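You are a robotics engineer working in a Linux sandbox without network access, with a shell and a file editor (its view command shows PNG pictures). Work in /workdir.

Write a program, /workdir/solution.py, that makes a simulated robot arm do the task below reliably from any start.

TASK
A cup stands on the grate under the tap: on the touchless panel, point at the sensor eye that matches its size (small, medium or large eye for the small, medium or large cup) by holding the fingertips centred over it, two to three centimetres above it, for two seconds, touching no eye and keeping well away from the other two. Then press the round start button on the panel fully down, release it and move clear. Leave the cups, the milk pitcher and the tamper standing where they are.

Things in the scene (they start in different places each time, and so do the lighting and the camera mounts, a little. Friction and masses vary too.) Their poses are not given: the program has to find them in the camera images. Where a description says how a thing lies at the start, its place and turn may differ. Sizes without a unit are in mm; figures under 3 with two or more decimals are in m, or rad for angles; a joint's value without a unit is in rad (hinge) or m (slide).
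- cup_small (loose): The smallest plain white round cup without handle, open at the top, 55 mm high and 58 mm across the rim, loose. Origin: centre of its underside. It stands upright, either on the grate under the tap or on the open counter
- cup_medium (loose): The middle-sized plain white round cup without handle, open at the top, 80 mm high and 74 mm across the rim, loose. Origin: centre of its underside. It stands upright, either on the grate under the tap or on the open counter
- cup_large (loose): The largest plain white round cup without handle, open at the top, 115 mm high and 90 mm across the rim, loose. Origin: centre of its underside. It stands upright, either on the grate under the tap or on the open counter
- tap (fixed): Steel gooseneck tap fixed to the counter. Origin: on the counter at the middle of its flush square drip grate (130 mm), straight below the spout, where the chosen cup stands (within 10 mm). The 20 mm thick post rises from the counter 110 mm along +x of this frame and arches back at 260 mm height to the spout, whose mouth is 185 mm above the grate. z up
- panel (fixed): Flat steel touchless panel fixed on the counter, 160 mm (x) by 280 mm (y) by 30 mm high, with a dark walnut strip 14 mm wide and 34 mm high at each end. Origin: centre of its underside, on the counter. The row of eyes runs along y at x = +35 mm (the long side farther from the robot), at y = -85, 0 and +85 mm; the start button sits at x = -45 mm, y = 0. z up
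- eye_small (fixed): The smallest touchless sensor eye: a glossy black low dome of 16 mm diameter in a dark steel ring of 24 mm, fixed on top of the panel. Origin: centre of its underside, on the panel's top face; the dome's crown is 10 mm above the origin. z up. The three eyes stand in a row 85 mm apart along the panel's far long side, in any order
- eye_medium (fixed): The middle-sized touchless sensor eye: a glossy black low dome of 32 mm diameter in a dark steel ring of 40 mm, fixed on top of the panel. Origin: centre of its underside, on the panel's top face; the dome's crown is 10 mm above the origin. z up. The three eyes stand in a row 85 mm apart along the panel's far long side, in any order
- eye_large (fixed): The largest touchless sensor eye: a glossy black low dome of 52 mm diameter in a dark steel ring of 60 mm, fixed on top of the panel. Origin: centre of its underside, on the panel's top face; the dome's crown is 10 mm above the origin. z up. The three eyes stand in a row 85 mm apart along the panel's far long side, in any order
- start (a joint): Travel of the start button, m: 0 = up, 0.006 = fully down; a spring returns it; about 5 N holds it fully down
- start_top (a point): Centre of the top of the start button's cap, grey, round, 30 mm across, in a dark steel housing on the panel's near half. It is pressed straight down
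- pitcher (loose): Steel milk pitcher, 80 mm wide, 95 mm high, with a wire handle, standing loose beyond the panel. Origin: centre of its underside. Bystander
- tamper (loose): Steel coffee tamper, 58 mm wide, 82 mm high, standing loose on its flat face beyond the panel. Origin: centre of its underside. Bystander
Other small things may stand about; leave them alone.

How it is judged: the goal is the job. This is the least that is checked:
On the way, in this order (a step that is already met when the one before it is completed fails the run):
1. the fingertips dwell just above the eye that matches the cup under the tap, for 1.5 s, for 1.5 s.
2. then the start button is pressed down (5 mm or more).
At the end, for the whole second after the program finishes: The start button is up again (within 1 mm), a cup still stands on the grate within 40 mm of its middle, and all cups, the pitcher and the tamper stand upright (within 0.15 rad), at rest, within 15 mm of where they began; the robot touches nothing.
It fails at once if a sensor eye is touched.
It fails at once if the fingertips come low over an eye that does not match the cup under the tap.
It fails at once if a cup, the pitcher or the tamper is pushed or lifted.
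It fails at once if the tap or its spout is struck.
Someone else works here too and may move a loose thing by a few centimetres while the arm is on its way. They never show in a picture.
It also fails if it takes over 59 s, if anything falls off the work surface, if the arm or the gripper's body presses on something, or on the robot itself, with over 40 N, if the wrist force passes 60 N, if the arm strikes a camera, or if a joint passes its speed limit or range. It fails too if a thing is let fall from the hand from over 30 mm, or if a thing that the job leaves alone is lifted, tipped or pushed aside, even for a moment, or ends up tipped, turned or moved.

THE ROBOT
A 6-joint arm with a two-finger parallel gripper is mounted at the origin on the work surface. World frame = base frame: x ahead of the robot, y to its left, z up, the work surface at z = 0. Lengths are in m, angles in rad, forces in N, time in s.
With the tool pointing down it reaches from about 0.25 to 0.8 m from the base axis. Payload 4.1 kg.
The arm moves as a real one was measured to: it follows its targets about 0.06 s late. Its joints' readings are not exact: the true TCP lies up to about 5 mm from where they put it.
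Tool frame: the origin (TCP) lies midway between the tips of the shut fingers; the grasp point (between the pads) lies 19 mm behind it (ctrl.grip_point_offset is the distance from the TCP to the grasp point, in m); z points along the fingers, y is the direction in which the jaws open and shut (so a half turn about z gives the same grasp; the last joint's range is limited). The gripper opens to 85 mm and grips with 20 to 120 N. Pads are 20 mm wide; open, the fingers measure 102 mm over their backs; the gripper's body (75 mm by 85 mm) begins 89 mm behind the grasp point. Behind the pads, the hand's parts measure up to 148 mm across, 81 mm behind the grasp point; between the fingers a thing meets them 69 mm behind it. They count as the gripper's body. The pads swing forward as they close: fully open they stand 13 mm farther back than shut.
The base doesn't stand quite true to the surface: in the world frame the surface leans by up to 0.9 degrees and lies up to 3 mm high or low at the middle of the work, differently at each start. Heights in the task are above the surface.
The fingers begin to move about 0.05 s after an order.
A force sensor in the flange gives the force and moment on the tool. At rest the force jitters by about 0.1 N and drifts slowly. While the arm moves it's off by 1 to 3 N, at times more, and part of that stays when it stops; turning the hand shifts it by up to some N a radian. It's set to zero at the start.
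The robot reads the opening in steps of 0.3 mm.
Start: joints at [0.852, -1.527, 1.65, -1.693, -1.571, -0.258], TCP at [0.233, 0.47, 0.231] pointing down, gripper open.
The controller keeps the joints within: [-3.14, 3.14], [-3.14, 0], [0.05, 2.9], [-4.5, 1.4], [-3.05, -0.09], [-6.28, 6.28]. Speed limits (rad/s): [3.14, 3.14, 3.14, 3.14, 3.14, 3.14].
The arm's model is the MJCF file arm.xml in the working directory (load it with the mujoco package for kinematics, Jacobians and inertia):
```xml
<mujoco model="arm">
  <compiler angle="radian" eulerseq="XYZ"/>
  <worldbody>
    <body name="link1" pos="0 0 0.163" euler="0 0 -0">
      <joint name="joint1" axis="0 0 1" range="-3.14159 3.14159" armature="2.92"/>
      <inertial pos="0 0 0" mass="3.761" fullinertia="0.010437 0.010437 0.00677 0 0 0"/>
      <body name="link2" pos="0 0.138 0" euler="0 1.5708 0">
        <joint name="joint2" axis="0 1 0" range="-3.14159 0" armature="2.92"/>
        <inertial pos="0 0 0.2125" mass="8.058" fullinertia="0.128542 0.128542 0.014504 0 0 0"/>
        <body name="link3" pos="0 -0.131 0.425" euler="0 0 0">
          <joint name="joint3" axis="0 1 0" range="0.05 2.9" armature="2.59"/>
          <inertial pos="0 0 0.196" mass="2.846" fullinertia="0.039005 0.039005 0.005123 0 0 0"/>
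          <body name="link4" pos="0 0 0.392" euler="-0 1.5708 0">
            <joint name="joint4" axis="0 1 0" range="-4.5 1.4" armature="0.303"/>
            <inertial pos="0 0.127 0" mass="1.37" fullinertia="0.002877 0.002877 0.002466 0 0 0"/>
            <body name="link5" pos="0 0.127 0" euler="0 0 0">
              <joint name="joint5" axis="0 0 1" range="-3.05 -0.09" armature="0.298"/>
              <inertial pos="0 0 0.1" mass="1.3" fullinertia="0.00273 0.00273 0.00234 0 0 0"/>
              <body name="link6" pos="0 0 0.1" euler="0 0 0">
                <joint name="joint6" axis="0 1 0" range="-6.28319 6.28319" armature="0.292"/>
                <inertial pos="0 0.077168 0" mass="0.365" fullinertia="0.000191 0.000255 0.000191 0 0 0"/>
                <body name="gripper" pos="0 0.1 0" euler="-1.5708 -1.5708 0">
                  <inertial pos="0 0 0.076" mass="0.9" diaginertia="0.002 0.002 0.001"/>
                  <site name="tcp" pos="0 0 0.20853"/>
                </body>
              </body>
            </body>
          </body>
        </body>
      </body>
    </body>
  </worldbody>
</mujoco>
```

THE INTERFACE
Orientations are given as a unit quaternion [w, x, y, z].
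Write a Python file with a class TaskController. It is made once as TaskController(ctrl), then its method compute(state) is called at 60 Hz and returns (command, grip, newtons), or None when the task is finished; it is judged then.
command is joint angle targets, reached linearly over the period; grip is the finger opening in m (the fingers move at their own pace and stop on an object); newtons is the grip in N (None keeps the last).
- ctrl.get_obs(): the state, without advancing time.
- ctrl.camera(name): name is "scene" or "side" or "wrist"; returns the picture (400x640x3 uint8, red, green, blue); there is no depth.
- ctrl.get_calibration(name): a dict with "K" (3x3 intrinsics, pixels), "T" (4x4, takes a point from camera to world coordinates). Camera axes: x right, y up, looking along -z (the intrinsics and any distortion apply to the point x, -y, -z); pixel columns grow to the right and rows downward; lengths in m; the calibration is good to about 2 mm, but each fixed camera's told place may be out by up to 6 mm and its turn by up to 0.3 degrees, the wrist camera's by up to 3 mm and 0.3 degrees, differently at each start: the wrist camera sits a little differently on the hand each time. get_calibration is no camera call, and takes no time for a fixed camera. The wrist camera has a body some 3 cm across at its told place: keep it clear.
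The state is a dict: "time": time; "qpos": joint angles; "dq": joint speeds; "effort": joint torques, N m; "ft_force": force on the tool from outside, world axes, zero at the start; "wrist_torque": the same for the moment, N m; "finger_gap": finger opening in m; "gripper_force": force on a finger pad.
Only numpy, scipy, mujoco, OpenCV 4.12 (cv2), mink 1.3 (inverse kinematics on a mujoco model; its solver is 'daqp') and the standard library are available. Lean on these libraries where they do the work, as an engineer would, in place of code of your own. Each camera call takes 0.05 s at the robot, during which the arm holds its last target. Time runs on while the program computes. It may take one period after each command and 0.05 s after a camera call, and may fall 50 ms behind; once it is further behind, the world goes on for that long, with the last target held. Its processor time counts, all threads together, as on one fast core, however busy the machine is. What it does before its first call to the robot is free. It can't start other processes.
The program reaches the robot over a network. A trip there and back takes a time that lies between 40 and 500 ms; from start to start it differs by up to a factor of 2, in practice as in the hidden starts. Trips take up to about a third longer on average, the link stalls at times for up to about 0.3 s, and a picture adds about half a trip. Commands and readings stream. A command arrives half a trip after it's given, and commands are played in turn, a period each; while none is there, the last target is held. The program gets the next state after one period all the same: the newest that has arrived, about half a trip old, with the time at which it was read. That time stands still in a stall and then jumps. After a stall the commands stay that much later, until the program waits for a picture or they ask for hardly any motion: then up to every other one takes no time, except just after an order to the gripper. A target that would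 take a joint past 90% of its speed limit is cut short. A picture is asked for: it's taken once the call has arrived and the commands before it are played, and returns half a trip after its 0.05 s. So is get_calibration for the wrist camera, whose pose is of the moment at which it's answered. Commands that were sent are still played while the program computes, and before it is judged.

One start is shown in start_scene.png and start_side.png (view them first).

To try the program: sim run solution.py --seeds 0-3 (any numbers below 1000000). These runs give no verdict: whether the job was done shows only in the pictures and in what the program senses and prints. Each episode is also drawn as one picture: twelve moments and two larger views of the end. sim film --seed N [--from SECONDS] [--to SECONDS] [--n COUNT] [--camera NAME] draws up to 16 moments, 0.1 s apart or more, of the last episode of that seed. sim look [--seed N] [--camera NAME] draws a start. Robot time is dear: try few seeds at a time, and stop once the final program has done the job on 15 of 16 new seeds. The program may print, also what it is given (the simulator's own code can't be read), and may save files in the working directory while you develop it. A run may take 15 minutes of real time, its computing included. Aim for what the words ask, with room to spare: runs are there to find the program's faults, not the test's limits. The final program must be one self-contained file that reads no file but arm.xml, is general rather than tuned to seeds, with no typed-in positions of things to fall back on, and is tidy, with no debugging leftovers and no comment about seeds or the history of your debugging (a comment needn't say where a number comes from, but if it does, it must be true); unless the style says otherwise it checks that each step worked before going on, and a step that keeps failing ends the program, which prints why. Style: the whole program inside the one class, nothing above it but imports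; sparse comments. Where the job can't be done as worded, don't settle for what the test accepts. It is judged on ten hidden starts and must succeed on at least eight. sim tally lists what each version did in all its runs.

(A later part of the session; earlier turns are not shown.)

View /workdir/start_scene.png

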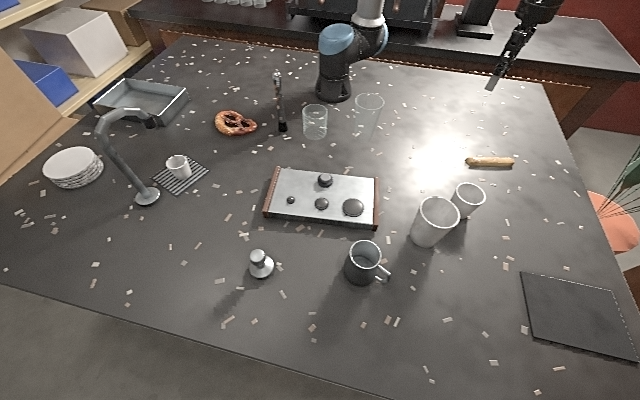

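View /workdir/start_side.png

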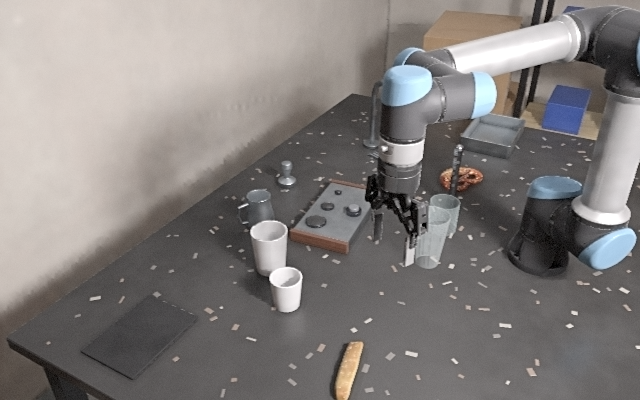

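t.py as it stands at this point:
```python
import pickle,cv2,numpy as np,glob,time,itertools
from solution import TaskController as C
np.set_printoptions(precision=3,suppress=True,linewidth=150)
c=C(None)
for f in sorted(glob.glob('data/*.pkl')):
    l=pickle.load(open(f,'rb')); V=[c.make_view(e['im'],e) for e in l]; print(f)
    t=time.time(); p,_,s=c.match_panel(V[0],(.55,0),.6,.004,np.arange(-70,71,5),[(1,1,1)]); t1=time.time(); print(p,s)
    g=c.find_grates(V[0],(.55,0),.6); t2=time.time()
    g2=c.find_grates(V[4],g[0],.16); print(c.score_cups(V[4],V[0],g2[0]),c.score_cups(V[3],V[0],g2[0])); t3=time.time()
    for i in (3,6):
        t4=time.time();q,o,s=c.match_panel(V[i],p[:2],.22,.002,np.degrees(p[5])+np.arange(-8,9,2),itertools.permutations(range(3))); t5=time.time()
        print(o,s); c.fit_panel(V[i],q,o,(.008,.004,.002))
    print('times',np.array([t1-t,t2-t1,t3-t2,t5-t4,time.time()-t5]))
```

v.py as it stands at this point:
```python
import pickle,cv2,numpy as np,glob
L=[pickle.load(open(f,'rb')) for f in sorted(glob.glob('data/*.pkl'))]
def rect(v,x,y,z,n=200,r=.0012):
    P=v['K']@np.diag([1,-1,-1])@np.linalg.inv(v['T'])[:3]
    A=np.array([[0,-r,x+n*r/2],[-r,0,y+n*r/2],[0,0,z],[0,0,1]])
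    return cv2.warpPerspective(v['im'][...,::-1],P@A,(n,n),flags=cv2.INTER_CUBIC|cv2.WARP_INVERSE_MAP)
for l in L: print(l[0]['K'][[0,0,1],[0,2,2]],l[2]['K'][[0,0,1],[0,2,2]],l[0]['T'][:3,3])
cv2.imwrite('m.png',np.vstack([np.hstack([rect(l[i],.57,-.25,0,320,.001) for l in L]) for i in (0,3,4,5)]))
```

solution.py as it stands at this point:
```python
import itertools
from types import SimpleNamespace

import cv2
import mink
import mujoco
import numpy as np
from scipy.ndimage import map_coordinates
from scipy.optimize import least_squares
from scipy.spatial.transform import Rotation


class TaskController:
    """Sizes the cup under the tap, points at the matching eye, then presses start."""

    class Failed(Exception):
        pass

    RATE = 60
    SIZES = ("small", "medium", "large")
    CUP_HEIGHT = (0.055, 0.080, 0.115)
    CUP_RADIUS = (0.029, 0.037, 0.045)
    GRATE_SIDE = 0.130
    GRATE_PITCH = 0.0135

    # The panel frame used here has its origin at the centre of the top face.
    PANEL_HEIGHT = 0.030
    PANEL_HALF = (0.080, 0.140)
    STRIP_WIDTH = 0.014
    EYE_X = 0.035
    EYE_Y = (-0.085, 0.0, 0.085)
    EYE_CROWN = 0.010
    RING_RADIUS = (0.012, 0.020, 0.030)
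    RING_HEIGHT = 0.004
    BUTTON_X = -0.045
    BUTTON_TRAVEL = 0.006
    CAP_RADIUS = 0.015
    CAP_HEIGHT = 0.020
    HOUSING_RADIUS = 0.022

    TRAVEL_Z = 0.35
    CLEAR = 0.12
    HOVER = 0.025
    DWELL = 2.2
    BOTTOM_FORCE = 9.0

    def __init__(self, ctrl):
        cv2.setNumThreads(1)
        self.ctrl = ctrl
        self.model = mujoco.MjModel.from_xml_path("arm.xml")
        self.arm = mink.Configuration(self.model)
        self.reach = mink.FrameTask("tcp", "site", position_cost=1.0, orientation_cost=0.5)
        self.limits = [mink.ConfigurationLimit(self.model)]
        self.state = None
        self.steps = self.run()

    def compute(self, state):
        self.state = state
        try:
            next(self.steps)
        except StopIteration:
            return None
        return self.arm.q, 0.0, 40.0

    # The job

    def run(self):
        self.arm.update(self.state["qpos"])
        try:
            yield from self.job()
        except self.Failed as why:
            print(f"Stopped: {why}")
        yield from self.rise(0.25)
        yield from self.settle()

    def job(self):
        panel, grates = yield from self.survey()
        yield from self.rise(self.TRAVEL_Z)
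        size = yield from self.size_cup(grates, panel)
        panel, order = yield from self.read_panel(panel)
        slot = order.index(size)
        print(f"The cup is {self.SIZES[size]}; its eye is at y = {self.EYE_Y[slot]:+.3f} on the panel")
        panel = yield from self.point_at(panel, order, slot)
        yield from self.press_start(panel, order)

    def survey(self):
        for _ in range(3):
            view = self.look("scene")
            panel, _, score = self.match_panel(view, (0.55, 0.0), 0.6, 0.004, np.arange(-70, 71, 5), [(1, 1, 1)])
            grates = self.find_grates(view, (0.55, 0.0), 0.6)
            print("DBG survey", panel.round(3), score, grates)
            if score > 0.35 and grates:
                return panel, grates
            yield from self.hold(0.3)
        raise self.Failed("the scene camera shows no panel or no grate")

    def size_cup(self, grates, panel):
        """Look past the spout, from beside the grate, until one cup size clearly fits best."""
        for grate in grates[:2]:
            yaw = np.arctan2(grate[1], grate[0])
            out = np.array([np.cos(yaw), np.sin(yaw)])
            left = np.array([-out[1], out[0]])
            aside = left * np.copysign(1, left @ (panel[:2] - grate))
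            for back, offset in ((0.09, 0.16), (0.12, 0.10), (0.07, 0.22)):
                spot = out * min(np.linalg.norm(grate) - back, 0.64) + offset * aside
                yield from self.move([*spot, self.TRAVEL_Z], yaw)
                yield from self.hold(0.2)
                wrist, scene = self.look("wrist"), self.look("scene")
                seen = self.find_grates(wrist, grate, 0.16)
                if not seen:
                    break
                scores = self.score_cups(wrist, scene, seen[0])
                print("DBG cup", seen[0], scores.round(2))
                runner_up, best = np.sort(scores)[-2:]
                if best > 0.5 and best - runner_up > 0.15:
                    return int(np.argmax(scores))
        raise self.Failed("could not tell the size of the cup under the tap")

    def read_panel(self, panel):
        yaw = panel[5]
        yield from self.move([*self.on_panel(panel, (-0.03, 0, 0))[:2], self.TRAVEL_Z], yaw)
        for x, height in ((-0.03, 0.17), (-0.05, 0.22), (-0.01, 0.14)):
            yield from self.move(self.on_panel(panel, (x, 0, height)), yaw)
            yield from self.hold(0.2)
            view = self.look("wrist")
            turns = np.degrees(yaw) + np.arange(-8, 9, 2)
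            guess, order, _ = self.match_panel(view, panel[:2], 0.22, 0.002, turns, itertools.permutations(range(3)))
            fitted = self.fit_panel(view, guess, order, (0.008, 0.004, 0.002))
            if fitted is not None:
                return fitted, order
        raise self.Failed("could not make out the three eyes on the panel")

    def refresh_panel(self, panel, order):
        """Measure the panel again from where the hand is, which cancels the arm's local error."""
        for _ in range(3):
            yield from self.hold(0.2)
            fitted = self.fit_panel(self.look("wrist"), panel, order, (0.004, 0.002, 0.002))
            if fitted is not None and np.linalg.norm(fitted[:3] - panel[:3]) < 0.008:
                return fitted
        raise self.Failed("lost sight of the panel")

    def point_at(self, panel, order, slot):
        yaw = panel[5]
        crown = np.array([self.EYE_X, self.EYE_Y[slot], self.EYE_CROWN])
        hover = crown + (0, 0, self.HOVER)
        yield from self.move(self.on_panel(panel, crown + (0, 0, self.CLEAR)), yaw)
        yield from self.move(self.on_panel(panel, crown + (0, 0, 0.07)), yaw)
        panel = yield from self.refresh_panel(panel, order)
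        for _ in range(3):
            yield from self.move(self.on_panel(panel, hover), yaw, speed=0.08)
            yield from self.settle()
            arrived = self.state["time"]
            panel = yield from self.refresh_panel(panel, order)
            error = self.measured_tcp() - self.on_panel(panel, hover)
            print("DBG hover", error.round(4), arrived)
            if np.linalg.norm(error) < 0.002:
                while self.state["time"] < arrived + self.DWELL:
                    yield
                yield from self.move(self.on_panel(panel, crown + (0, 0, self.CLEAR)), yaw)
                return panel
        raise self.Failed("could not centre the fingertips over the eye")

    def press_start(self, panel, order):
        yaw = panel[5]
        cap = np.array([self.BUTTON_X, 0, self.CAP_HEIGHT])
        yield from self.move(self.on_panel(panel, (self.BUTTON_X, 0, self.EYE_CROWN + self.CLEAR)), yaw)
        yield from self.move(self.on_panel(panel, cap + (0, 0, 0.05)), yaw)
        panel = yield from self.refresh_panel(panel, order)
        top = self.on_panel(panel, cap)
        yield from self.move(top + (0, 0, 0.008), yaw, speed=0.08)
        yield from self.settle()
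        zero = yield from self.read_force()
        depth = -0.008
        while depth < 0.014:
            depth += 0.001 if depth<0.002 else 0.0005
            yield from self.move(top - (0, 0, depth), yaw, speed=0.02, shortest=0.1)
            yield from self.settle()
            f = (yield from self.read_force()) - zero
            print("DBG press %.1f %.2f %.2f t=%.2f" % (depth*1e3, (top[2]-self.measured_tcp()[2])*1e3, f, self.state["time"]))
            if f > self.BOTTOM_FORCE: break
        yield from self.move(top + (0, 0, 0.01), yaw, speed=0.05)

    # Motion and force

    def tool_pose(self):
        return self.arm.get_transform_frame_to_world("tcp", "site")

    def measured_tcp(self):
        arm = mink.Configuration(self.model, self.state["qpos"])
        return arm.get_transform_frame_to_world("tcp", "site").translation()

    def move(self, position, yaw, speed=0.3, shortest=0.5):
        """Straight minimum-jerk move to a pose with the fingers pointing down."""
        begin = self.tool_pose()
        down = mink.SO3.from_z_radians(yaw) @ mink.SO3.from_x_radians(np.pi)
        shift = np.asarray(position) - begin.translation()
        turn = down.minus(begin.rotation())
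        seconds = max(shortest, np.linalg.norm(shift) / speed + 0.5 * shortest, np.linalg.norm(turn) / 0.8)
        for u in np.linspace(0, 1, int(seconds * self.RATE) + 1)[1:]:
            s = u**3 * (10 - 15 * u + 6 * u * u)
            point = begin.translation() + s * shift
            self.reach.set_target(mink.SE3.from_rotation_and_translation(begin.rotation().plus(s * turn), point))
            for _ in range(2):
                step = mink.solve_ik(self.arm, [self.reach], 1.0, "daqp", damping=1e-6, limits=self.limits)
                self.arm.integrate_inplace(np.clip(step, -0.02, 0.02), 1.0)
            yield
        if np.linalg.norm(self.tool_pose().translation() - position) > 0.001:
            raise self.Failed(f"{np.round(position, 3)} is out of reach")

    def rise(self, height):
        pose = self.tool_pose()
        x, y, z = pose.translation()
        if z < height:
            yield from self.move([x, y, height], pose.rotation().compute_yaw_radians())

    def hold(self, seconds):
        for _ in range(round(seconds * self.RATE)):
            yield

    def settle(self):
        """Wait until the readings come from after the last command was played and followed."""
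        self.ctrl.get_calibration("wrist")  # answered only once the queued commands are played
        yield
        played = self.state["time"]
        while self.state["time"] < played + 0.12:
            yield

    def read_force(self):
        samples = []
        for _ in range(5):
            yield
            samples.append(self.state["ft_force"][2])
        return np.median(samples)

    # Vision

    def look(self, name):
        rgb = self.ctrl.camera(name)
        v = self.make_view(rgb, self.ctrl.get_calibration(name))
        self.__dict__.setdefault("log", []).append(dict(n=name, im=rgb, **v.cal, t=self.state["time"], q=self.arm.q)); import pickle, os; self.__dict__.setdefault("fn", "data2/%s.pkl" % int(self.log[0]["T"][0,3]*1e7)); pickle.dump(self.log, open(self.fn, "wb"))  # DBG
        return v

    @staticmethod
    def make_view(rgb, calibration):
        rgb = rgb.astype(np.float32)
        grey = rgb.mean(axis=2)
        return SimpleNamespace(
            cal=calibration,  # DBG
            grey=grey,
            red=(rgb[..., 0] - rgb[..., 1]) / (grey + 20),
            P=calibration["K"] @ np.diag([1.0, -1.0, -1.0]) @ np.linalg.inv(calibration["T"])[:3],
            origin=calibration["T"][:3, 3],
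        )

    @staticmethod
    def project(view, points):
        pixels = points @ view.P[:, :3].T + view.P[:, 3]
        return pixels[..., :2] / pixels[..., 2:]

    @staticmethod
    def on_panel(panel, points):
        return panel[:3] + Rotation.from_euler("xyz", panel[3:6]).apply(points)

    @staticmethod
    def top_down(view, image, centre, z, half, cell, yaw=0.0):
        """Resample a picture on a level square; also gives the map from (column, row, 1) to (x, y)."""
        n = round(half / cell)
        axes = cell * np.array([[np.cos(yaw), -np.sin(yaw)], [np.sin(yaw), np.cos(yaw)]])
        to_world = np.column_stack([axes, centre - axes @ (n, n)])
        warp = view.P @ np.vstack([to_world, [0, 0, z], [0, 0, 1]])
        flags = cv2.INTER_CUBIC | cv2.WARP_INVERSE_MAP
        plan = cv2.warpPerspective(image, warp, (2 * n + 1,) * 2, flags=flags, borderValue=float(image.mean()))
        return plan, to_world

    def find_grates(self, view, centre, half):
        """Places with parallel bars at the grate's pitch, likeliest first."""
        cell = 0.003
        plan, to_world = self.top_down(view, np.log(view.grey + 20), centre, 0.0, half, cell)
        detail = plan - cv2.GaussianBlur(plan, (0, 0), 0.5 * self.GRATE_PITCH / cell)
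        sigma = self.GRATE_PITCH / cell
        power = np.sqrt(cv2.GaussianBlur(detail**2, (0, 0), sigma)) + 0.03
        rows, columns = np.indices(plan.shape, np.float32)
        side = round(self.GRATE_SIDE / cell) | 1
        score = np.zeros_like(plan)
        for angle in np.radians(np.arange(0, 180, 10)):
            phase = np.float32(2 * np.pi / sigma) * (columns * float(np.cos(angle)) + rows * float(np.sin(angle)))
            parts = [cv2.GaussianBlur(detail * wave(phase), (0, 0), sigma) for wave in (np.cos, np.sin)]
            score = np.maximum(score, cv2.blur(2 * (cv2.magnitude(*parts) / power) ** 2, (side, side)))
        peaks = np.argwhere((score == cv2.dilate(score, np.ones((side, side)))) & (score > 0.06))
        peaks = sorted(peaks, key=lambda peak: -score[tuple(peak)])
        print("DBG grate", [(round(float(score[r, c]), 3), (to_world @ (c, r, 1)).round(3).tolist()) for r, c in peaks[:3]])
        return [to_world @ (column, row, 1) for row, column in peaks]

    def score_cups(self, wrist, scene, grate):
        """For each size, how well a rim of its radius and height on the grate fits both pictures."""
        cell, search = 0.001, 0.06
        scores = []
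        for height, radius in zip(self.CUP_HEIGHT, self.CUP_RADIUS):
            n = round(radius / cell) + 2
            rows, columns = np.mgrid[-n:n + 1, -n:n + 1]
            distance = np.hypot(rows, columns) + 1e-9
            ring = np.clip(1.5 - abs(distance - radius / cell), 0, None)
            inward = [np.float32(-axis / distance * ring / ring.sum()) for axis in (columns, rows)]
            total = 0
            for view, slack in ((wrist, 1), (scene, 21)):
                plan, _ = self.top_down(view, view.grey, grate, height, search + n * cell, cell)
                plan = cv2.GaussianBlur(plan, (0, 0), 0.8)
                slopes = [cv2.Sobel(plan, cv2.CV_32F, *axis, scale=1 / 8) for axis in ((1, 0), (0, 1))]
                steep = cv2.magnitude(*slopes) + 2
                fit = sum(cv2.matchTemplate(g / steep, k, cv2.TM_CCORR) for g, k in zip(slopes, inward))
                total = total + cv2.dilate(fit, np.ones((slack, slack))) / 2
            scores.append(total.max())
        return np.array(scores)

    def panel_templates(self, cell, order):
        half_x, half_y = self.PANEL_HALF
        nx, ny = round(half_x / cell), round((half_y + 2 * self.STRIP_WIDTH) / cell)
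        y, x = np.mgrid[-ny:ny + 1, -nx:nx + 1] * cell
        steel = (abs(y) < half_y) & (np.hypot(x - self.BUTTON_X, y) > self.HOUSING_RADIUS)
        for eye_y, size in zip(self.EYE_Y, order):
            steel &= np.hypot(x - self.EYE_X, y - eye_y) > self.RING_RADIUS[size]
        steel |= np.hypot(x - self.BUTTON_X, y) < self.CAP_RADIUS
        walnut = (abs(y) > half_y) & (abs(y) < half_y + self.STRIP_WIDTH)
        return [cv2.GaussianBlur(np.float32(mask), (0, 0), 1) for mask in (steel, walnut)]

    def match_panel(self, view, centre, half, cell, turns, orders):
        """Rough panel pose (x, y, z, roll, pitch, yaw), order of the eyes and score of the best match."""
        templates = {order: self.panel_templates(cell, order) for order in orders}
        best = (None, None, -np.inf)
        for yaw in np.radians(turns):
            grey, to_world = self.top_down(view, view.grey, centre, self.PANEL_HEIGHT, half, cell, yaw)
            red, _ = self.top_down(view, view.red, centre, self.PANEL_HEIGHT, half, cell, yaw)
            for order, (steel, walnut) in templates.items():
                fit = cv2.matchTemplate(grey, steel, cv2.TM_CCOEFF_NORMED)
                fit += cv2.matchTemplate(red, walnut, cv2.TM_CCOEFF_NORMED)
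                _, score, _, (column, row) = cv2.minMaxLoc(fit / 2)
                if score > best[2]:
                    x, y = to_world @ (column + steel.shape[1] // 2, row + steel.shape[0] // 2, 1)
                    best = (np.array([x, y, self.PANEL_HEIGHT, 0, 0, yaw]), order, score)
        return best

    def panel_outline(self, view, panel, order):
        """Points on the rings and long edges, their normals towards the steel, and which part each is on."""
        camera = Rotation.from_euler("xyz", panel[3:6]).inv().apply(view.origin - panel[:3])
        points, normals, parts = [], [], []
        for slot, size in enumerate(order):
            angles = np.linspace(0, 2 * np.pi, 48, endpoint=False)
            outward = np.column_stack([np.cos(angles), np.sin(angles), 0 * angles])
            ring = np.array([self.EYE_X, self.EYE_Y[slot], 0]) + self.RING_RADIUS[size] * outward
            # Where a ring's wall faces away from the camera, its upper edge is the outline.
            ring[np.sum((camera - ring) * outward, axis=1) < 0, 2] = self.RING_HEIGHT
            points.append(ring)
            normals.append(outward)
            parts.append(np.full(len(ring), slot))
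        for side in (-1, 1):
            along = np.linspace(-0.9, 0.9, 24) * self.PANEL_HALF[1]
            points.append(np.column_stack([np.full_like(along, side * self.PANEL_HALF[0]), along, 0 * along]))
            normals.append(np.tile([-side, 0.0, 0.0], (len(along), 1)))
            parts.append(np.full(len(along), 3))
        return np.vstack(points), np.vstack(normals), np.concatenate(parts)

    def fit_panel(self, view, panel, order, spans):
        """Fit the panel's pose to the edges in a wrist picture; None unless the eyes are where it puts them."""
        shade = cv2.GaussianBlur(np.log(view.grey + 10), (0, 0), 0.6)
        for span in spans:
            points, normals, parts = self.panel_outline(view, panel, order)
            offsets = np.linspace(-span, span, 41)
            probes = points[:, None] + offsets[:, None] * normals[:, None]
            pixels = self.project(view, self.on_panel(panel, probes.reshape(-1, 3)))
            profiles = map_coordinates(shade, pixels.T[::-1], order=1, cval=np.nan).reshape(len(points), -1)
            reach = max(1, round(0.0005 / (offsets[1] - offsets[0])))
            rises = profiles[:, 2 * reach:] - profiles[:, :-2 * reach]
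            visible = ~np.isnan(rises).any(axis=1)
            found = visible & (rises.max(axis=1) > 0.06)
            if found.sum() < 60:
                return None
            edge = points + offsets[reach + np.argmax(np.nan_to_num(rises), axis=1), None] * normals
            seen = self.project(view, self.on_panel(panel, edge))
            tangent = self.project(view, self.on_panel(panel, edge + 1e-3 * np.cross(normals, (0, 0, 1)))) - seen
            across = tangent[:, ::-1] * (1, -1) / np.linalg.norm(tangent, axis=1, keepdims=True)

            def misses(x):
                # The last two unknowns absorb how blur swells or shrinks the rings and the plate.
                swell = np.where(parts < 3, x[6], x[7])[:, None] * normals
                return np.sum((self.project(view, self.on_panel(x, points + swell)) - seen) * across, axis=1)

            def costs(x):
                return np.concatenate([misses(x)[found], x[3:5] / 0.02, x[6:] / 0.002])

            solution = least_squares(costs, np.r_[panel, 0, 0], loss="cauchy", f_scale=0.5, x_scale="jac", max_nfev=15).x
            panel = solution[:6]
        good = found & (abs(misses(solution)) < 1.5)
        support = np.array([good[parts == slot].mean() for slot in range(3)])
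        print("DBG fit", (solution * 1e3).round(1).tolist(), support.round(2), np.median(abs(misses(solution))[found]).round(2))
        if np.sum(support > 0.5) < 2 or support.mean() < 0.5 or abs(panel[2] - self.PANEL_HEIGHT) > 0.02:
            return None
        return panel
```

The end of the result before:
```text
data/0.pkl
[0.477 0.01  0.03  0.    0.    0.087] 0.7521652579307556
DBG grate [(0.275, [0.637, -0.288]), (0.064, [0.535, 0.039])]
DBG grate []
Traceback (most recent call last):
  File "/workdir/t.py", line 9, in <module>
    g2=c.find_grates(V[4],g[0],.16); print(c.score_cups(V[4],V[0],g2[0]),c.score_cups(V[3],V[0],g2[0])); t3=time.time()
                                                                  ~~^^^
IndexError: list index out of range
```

```bash
cd /workdir; sed -i 's/g2=c.find_grates(V\[4\],g\[0\],.16)/g2=c.find_grates(V[4],g[0],.16) or g/' t.py; python t.py
```

```text
data/0.pkl
[0.477 0.01  0.03  0.    0.    0.087] 0.7521652579307556
DBG grate [(0.275, [0.637, -0.288]), (0.064, [0.535, 0.039])]
DBG grate []
[0.392 0.188 0.794] [0.353 0.229 0.668]
(2, 1, 0) 0.8945457935333252
DBG fit [476.0, 6.9, 29.4, 1.1, -25.3, 64.5, -0.7, 0.2] [1. 1. 1.] 0.2
(2, 1, 0) 0.809888482093811
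DBG fit [475.8, 6.9, 29.7, 1.8, -36.8, 63.7, -0.6, 0.1] [1. 1. 1.] 0.21
times [0.225 0.086 0.04  1.019 0.034]
data/1.pkl
[ 0.553  0.028  0.03   0.     0.    -0.262] 0.7805630564689636
DBG grate [(0.24, [0.625, -0.345])]
DBG grate [(0.133, [0.61, -0.351])]
[0.372 0.679 0.235] [0.309 0.517 0.16 ]
(0, 2, 1) 0.9167167544364929
DBG fit [564.7, 28.0, 36.1, -0.2, 37.5, -283.1, -0.6, 0.0] [1. 1. 1.] 0.15
(0, 2, 1) 0.8627010583877563
DBG fit [564.7, 28.3, 36.1, -0.3, 23.3, -283.0, -0.5, 0.8] [1. 1. 1.] 0.19
times [0.23  0.082 0.04  1.094 0.042]
data/2.pkl
[ 0.496  0.106  0.03   0.     0.    -0.262] 0.780113697052002
DBG grate [(0.22, [0.592, -0.279]), (0.061, [0.253, -0.6]), (0.06, [0.547, 0.048])]
DBG grate [(0.221, [0.577, -0.291])]
[0.243 0.519 0.226] [0.343 0.569 0.222]
(2, 0, 1) 0.9008384943008423
DBG fit [495.4, 98.0, 33.1, 18.8, -1.7, -280.4, -1.0, 0.2] [1. 1. 1.] 0.17
(2, 0, 1) 0.8873857855796814
DBG fit [495.0, 99.0, 32.0, 7.6, -18.4, -281.4, -0.7, 0.3] [1. 1. 1.] 0.16
times [0.251 0.085 0.043 1.034 0.034]
data/3.pkl
[0.526 0.195 0.03  0.    0.    0.349] 0.7908222675323486
DBG grate [(0.193, [0.532, -0.306]), (0.066, [0.625, 0.15]), (0.061, [0.58, 0.276])]
DBG grate [(0.152, [0.523, -0.3])]
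[0.345 0.812 0.229] [0.408 0.675 0.234]
(0, 2, 1) 0.9072961807250977
DBG fit [519.1, 193.8, 32.6, 6.5, -45.0, 322.7, -0.6, 0.7] [1.   0.98 1.  ] 0.18
(0, 2, 1) 0.888663649559021
DBG fit [519.0, 194.0, 32.6, 12.2, -25.1, 322.7, -0.4, 0.5] [0.85 0.96 1.  ] 0.26
times [0.229 0.085 0.04  1.044 0.054]
data/4.pkl
[ 0.467  0.218  0.03   0.     0.    -0.175] 0.8122476935386658
DBG grate [(0.213, [0.562, -0.246]), (0.108, [0.253, -0.579]), (0.08, [0.505, 0.162])]
DBG grate [(0.205, [0.553, -0.246])]
[0.416 0.338 0.761] [0.405 0.349 0.714]
(1, 0, 2) 0.8747929334640503
DBG fit [470.3, 215.1, 33.2, 10.6, -5.0, -144.3, -1.0, 1.0] [0.96 1.   1.  ] 0.17
(1, 0, 2) 0.8115344047546387
DBG fit [469.7, 215.5, 32.8, 14.2, -13.7, -145.7, -0.8, 1.1] [0.98 1.   0.98] 0.22
times [0.235 0.082 0.043 1.033 0.041]
data/5.pkl
[ 0.529  0.034  0.03   0.     0.    -0.087] 0.7710334062576294
DBG grate [(0.26, [0.532, -0.246]), (0.141, [0.232, -0.579])]
DBG grate [(0.153, [0.526, -0.243])]
[0.339 0.302 0.819] [0.394 0.317 0.817]
(2, 0, 1) 0.898966908454895
DBG fit [530.3, 33.7, 39.0, 6.5, -2.6, -79.7, -0.9, 0.9] [1. 1. 1.] 0.19
(2, 0, 1) 0.8640815019607544
DBG fit [530.4, 33.7, 37.9, 2.5, -6.2, -80.2, -0.6, 1.0] [1.   1.   0.96] 0.21
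times [0.222 0.08  0.039 1.08  0.047]
```

```bash
cd /workdir; sed -i 's/(scene, 21)/(scene, 35)/; s|x\[3:5\] / 0.02, x\[6:\] / 0.002|x[3:5] / (0.015, 0.005), x[6:] / 0.002|' solution.py
cat > t2.py <<'E'
import pickle,cv2,numpy as np,glob,time,itertools,io,contextlib
from scipy.ndimage import map_coordinates
from solution import TaskController as C
np.set_printoptions(precision=3,suppress=True,linewidth=150)
c=C(None)
a=np.linspace(0,6.283,60);u=np.c_[np.cos(a),np.sin(a),0*a]
for f in sorted(glob.glob('data/*.pkl')):
    l=pickle.load(open(f,'rb')); V=[c.make_view(e['im'],e) for e in l]
    p,_,s=c.match_panel(V[0],(.55,0),.6,.004,np.arange(-70,71,5),[(1,1,1)])
    for i in (3,6):
        v=V[i]
        q,o,s=c.match_panel(v,p[:2],.22,.002,np.degrees(p[5])+np.arange(-4,5,2),itertools.permutations(range(3)))
        q=c.fit_panel(v,q,o,(.008,.004,.002))
        g=lambda pts:map_coordinates(v.grey,c.project(v,c.on_panel(q,pts)).T[::-1],order=1).mean()
        r=max((g([-.045,0,z]+u*(R-.0007))-g([-.045,0,z]+u*(R+.0007)),z,R) for z in np.arange(0.005,.035,.0005) for R in np.arange(.013,.0165,.0005))
        print('   cap',np.array(r)*[1,1e3,1e3])
E
python t2.py
```

```text
DBG fit [476.0, 6.8, 29.4, 0.8, -24.9, 64.6, -0.8, 0.2] [1. 1. 1.] 0.19
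   cap [45.038 21.    14.5  ]
DBG fit [475.8, 6.9, 29.7, 1.6, -37.0, 63.7, -0.6, 0.1] [1. 1. 1.] 0.21
   cap [66.964 21.5   14.5  ]
DBG fit [564.6, 28.1, 35.3, 1.4, 0.9, -282.3, -0.7, 0.4] [1. 1. 1.] 0.17
   cap [46.744 18.    15.   ]
DBG fit [564.7, 28.3, 36.1, 0.1, 21.8, -283.0, -0.6, 0.8] [1. 1. 1.] 0.19
   cap [65.23 18.5  14.5 ]
DBG fit [495.4, 98.0, 33.0, 18.2, -0.2, -280.6, -1.0, 0.2] [1. 1. 1.] 0.17
   cap [63.901 17.    15.   ]
DBG fit [495.0, 99.0, 32.0, 7.3, -18.0, -281.4, -0.7, 0.3] [1. 1. 1.] 0.16
   cap [70.952 19.    15.   ]
DBG fit [519.1, 193.8, 32.8, 4.6, -45.4, 322.5, -0.6, 0.8] [1.   0.98 1.  ] 0.19
   cap [23.516 16.    16.   ]
DBG fit [519.0, 194.0, 32.6, 12.1, -24.1, 322.7, -0.4, 0.5] [0.85 0.96 1.  ] 0.25
   cap [33.997 16.5   16.   ]
DBG fit [470.3, 215.1, 33.2, 11.4, -0.4, -144.1, -1.0, 1.0] [0.98 1.   1.  ] 0.17
   cap [67.925 19.5   15.   ]
DBG fit [469.7, 215.5, 32.9, 13.5, -12.3, -145.6, -0.7, 1.2] [0.98 1.   0.98] 0.23
   cap [63.746 21.    14.5  ]
DBG fit [530.3, 33.7, 39.0, 4.9, -0.2, -79.9, -0.9, 0.9] [1. 1. 1.] 0.2
   cap [55.671 13.5   15.   ]
DBG fit [530.4, 33.6, 37.9, 0.4, -0.7, -80.5, -0.6, 0.9] [1.   1.   0.96] 0.19
   cap [50.383 20.5   14.5  ]
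```

```bash
cd /workdir; python - <<'E'
s=open('solution.py').read()
s=s.replace('Rotation.from_euler("xyz", panel[3:6])','Rotation.from_euler("xz", panel[3:5])').replace('panel[5]','panel[4]')
s=s.replace("self.PANEL_HEIGHT, 0, 0, yaw]","self.PANEL_HEIGHT, 0, yaw]").replace("(x, y, z, roll, pitch, yaw)","(x, y, z, roll, yaw)")
s=s.replace("for side in (-1, 1):","for part, side in ((3, -1), (4, 1)):").replace("np.full(len(along), 3)","np.full(len(along), part)")
s=s.replace("""                # The last two unknowns absorb how blur swells or shrinks the rings and the plate.
                swell = np.where(parts < 3, x[6], x[7])[:, None] * normals
""","""                # The last three unknowns absorb how blur and glints shift the rings and each long edge.
                swell = x[[5, 5, 5, 6, 7]][parts, None] * normals
""")
s=s.replace("x[3:5] / (0.015, 0.005), x[6:] / 0.002","[x[3] / 0.015], x[5:] / 0.002").replace("np.r_[panel, 0, 0]","np.r_[panel, 0, 0, 0]").replace("solution[:6]","solution[:5]")
s=s.replace("""            for order, (steel, walnut) in templates.items():
                fit = cv2.matchTemplate(grey, steel, cv2.TM_CCOEFF_NORMED)
                fit += cv2.matchTemplate(red, walnut, cv2.TM_CCOEFF_NORMED)
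""","""            strips = cv2.matchTemplate(red, walnut, cv2.TM_CCOEFF_NORMED)
            for order, steel in faces.items():
                fit = strips + cv2.matchTemplate(grey, steel, cv2.TM_CCOEFF_NORMED)
""")
s=s.replace("""        templates = {order: self.panel_templates(cell, order) for order in orders}
""","""        faces, walnut = self.panel_templates(cell, orders)
""")
a=s.index("    def panel_templates"); b=s.index("    def match_panel")
s=s[:a]+'''    def panel_templates(self, cell, orders):
        """The bright parts of the panel for each order of the eyes, and its walnut strips."""
        half_x, half_y = self.PANEL_HALF
        nx, ny = round(half_x / cell), round((half_y + 2 * self.STRIP_WIDTH) / cell)
        y, x = np.mgrid[-ny:ny + 1, -nx:nx + 1] * cell
        from_button = np.hypot(x - self.BUTTON_X, y)
        plate = (abs(y) < half_y) & ((from_button > self.HOUSING_RADIUS) | (from_button < self.CAP_RADIUS))
        faces = {}
        for order in orders:
            steel = plate.copy()
            for eye_y, size in zip(self.EYE_Y, order):
                steel &= np.hypot(x - self.EYE_X, y - eye_y) > self.RING_RADIUS[size]
            faces[order] = cv2.GaussianBlur(np.float32(steel), (0, 0), 1)
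        walnut = (abs(y) > half_y) & (abs(y) < half_y + self.STRIP_WIDTH)
        return faces, cv2.GaussianBlur(np.float32(walnut), (0, 0), 1)

'''+s[b:]
s=s.replace("panel[:2], 0.22, 0.002","panel[:2], 0.21, 0.0025")
open('solution.py','w').write(s)
E
sed -i 's/p\[5\]/p[4]/; s/.22,.002/.21,.0025/' t.py t2.py; python t.py | grep -v grate; sim run solution.py --seeds 0-1
```

```text
data/0.pkl
[0.477 0.01  0.03  0.    0.087] 0.7521652579307556
[0.392 0.214 0.794] [0.375 0.243 0.668]
(2, 1, 0) 0.8922280073165894
DBG fit [475.9, 6.8, 30.3, 1.7, 65.2, -0.8, 1.1, -0.0] [1. 1. 1.] 0.18
(2, 1, 0) 0.8055065870285034
DBG fit [475.8, 6.9, 31.0, 2.1, 64.0, -0.6, 1.5, -0.0] [1. 1. 1.] 0.17
times [0.265 0.089 0.043 0.479 0.038]
data/1.pkl
[ 0.553  0.028  0.03   0.    -0.262] 0.7805630564689636
[0.372 0.679 0.235] [0.309 0.589 0.16 ]
(0, 2, 1) 0.9073759913444519
DBG fit [564.8, 28.0, 34.6, -0.4, -282.7, -0.7, -0.1, 0.7] [1. 1. 1.] 0.16
(0, 2, 1) 0.8419405221939087
DBG fit [564.8, 28.3, 34.9, -3.5, -283.9, -0.6, 0.3, 1.2] [1.   0.98 1.  ] 0.22
times [0.279 0.091 0.043 0.496 0.069]
data/2.pkl
[ 0.496  0.106  0.03   0.    -0.262] 0.780113697052002
[0.304 0.869 0.226] [0.373 0.748 0.243]
(2, 0, 1) 0.8935648798942566
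DBG fit [495.4, 98.1, 33.2, 18.4, -280.4, -1.0, 0.3, 0.1] [1. 1. 1.] 0.17
(2, 0, 1) 0.8711749315261841
DBG fit [495.0, 99.0, 32.7, 7.6, -281.7, -0.6, 1.1, 0.2] [1. 1. 1.] 0.19
times [0.271 0.09  0.044 0.485 0.047]
data/3.pkl
[0.526 0.195 0.03  0.    0.349] 0.7908222675323486
[0.374 0.812 0.244] [0.409 0.675 0.245]
(0, 2, 1) 0.8823603391647339
DBG fit [519.0, 193.7, 34.4, 4.8, 323.1, -0.6, 1.3, 0.2] [1.   0.98 1.  ] 0.17
(0, 2, 1) 0.8645691871643066
DBG fit [519.0, 193.9, 33.5, 12.2, 323.1, -0.4, 1.2, 0.2] [0.85 0.96 1.  ] 0.24
times [0.26  0.084 0.044 0.46  0.053]
data/4.pkl
[ 0.467  0.218  0.03   0.    -0.175] 0.8122476935386658
[0.416 0.348 0.761] [0.405 0.368 0.714]
(1, 0, 2) 0.8586786985397339
DBG fit [470.2, 215.0, 33.7, 9.2, -144.2, -1.0, 1.3, 0.9] [0.96 1.   1.  ] 0.17
(1, 0, 2) 0.7970260381698608
DBG fit [469.7, 215.5, 33.5, 11.8, -145.6, -0.8, 1.5, 1.2] [1. 1. 1.] 0.2
times [0.252 0.083 0.041 0.488 0.067]
data/5.pkl
[ 0.529  0.034  0.03   0.    -0.087] 0.7710334062576294
[0.352 0.324 0.819] [0.455 0.317 0.817]
(2, 0, 1) 0.8790483474731445
DBG fit [530.3, 33.7, 39.0, 5.7, -79.9, -0.9, 1.0, 0.9] [1. 1. 1.] 0.19
(2, 0, 1) 0.8435908555984497
DBG fit [530.3, 33.6, 38.1, 1.4, -80.2, -0.6, 1.1, 0.8] [1.   1.   0.96] 0.2
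times [0.265 0.085 0.041 0.461 0.053]
seed 0: ran (32.6 s, 0.71 s of it while the program computed)
  peaks (forces smoothed over 0.04 s; joint_speed as a share of its limit): {'wrist_N': 12.28, 'joint_speed': 0.4}
  printed:
    DBG grate [(0.29, [0.508, -0.399]), (0.061, [0.229, -0.576]), (0.06, [0.556, 0.147])]
    DBG survey [ 0.473  0.139  0.03   0.    -0.349] 0.8001395463943481 [array([ 0.508, -0.399]), array([ 0.229, -0.576]), array([0.556, 0.147])]
    DBG grate [(0.288, [0.511, -0.405])]
    DBG cup [ 0.511 -0.405] [0.82 0.27 0.23]
    DBG fit [482.7, 138.5, 37.5, 17.3, -330.9, -0.6, 1.2, 0.6] [1. 1. 1.] 0.21
    The cup is small; its eye is at y = +0.000 on the panel
    DBG fit [482.2, 137.4, 37.7, 15.8, -332.1, -0.6, 1.2, 0.4] [1. 1. 1.] 0.23
    DBG fit [482.0, 137.3, 37.5, 9.5, -330.0, -0.6, -1.2, 0.2] [1.   0.77 1.  ] 0.26
    DBG hover [ 0.0001 -0.0002  0.0001] 11.5333
    DBG fit [482.5, 138.4, 37.7, 9.6, -331.4, -0.5, 1.4, 0.8] [1. 1. 1.] 0.19
    DBG press -7.0 -6.99 -0.28 t=17.88
    DBG press -6.0 -5.99 -0.36 t=18.38
    DBG press -5.0 -4.99 -0.59 t=18.99
    DBG press -4.0 -3.98 -0.81 t=19.52
    DBG press -3.0 -3.00 -0.51 t=20.12
    DBG press -2.0 -1.99 -0.75 t=20.69
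    DBG press -1.0 -1.00 -0.42 t=21.23
    DBG press 0.0 0.02 -0.72 t=21.79
    DBG press 1.0 0.91 1.04 t=22.43
    DBG press 2.0 1.88 1.91 t=22.98
    DBG press 2.5 2.38 2.10 t=23.54
    DBG press 3.0 2.86 2.00 t=24.06
    DBG press 3.5 3.34 2.49 t=24.77
    DBG press 4.0 3.85 2.60 t=25.38
    DBG press 4.5 4.34 3.39 t=26.04
    DBG press 5.0 4.82 3.69 t=26.65
    DBG press 5.5 5.29 3.94 t=27.32
    DBG press 6.0 5.79 4.01 t=27.87
    DBG press 6.5 6.29 4.20 t=28.42
    DBG press 7.0 6.55 10.59 t=29.15
seed 1: ran (29.31 s, 0.38 s of it while the program computed)
  peaks (forces smoothed over 0.04 s; joint_speed as a share of its limit): {'wrist_N': 16.61, 'joint_speed': 0.39}
  printed:
    DBG grate [(0.193, [0.532, -0.306]), (0.066, [0.625, 0.15]), (0.061, [0.58, 0.276])]
    DBG survey [0.526 0.195 0.03  0.    0.349] 0.7908222675323486 [array([ 0.532, -0.306]), array([0.625, 0.15 ]), array([0.58 , 0.276])]
    DBG grate [(0.14, [0.529, -0.309])]
    DBG cup [ 0.529 -0.309] [0.37 0.79 0.28]
    DBG fit [519.0, 193.0, 34.1, 5.0, 322.6, -0.4, 1.6, -0.2] [0.96 0.92 0.9 ] 0.25
    The cup is medium; its eye is at y = +0.085 on the panel
    DBG fit [520.0, 193.5, 34.3, 5.0, 321.7, -0.3, 1.4, -1.5] [0.94 0.9  0.98] 0.26
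    DBG fit [520.0, 193.5, 34.5, 5.8, 321.6, -0.4, 1.0, -0.1] [0.94 0.79 0.77] 0.34
    DBG hover [-0.0001  0.     -0.0003] 10.3667
    DBG fit [518.8, 193.3, 34.3, 4.7, 321.0, -0.4, 1.3, 0.4] [0.94 0.77 0.94] 0.23
    DBG press -7.0 -6.99 0.35 t=16.77
    DBG press -6.0 -6.00 0.29 t=17.28
    DBG press -5.0 -4.98 -0.15 t=17.81
    DBG press -4.0 -4.00 0.16 t=18.35
    DBG press -3.0 -3.01 0.09 t=18.88
    DBG press -2.0 -2.00 -0.06 t=19.44
    DBG press -1.0 -0.99 -0.05 t=19.97
    DBG press 0.0 -0.07 1.04 t=20.53
    DBG press 1.0 0.90 1.65 t=21.02
    DBG press 2.0 1.87 2.74 t=21.55
    DBG press 2.5 2.34 3.00 t=22.07
    DBG press 3.0 2.84 3.44 t=22.60
    DBG press 3.5 3.34 3.99 t=23.18
    DBG press 4.0 3.84 4.10 t=23.73
    DBG press 4.5 4.33 4.24 t=24.24
    DBG press 5.0 4.83 4.65 t=24.77
    DBG press 5.5 5.23 6.88 t=25.33
    DBG press 6.0 5.40 14.77 t=25.90
seed 0 drawn, picture: /workdir/pics/film_9_0.png
seed 1 drawn, picture: /workdir/pics/film_9_1.png
2 run
```

View /workdir/pics/film_9_0.png

```bash
cd /workdir; cat > v.py <<'E'
import pickle,cv2,numpy as np,glob
L=[pickle.load(open(f,'rb')) for f in sorted(glob.glob('data2/*.pkl'))]
cv2.imwrite('m.png',np.hstack([np.vstack([e['im'][...,::-1] for e in l if e['n']=='wrist']) for l in L[:3]]))
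E
python v.py
```

View /workdir/m.png

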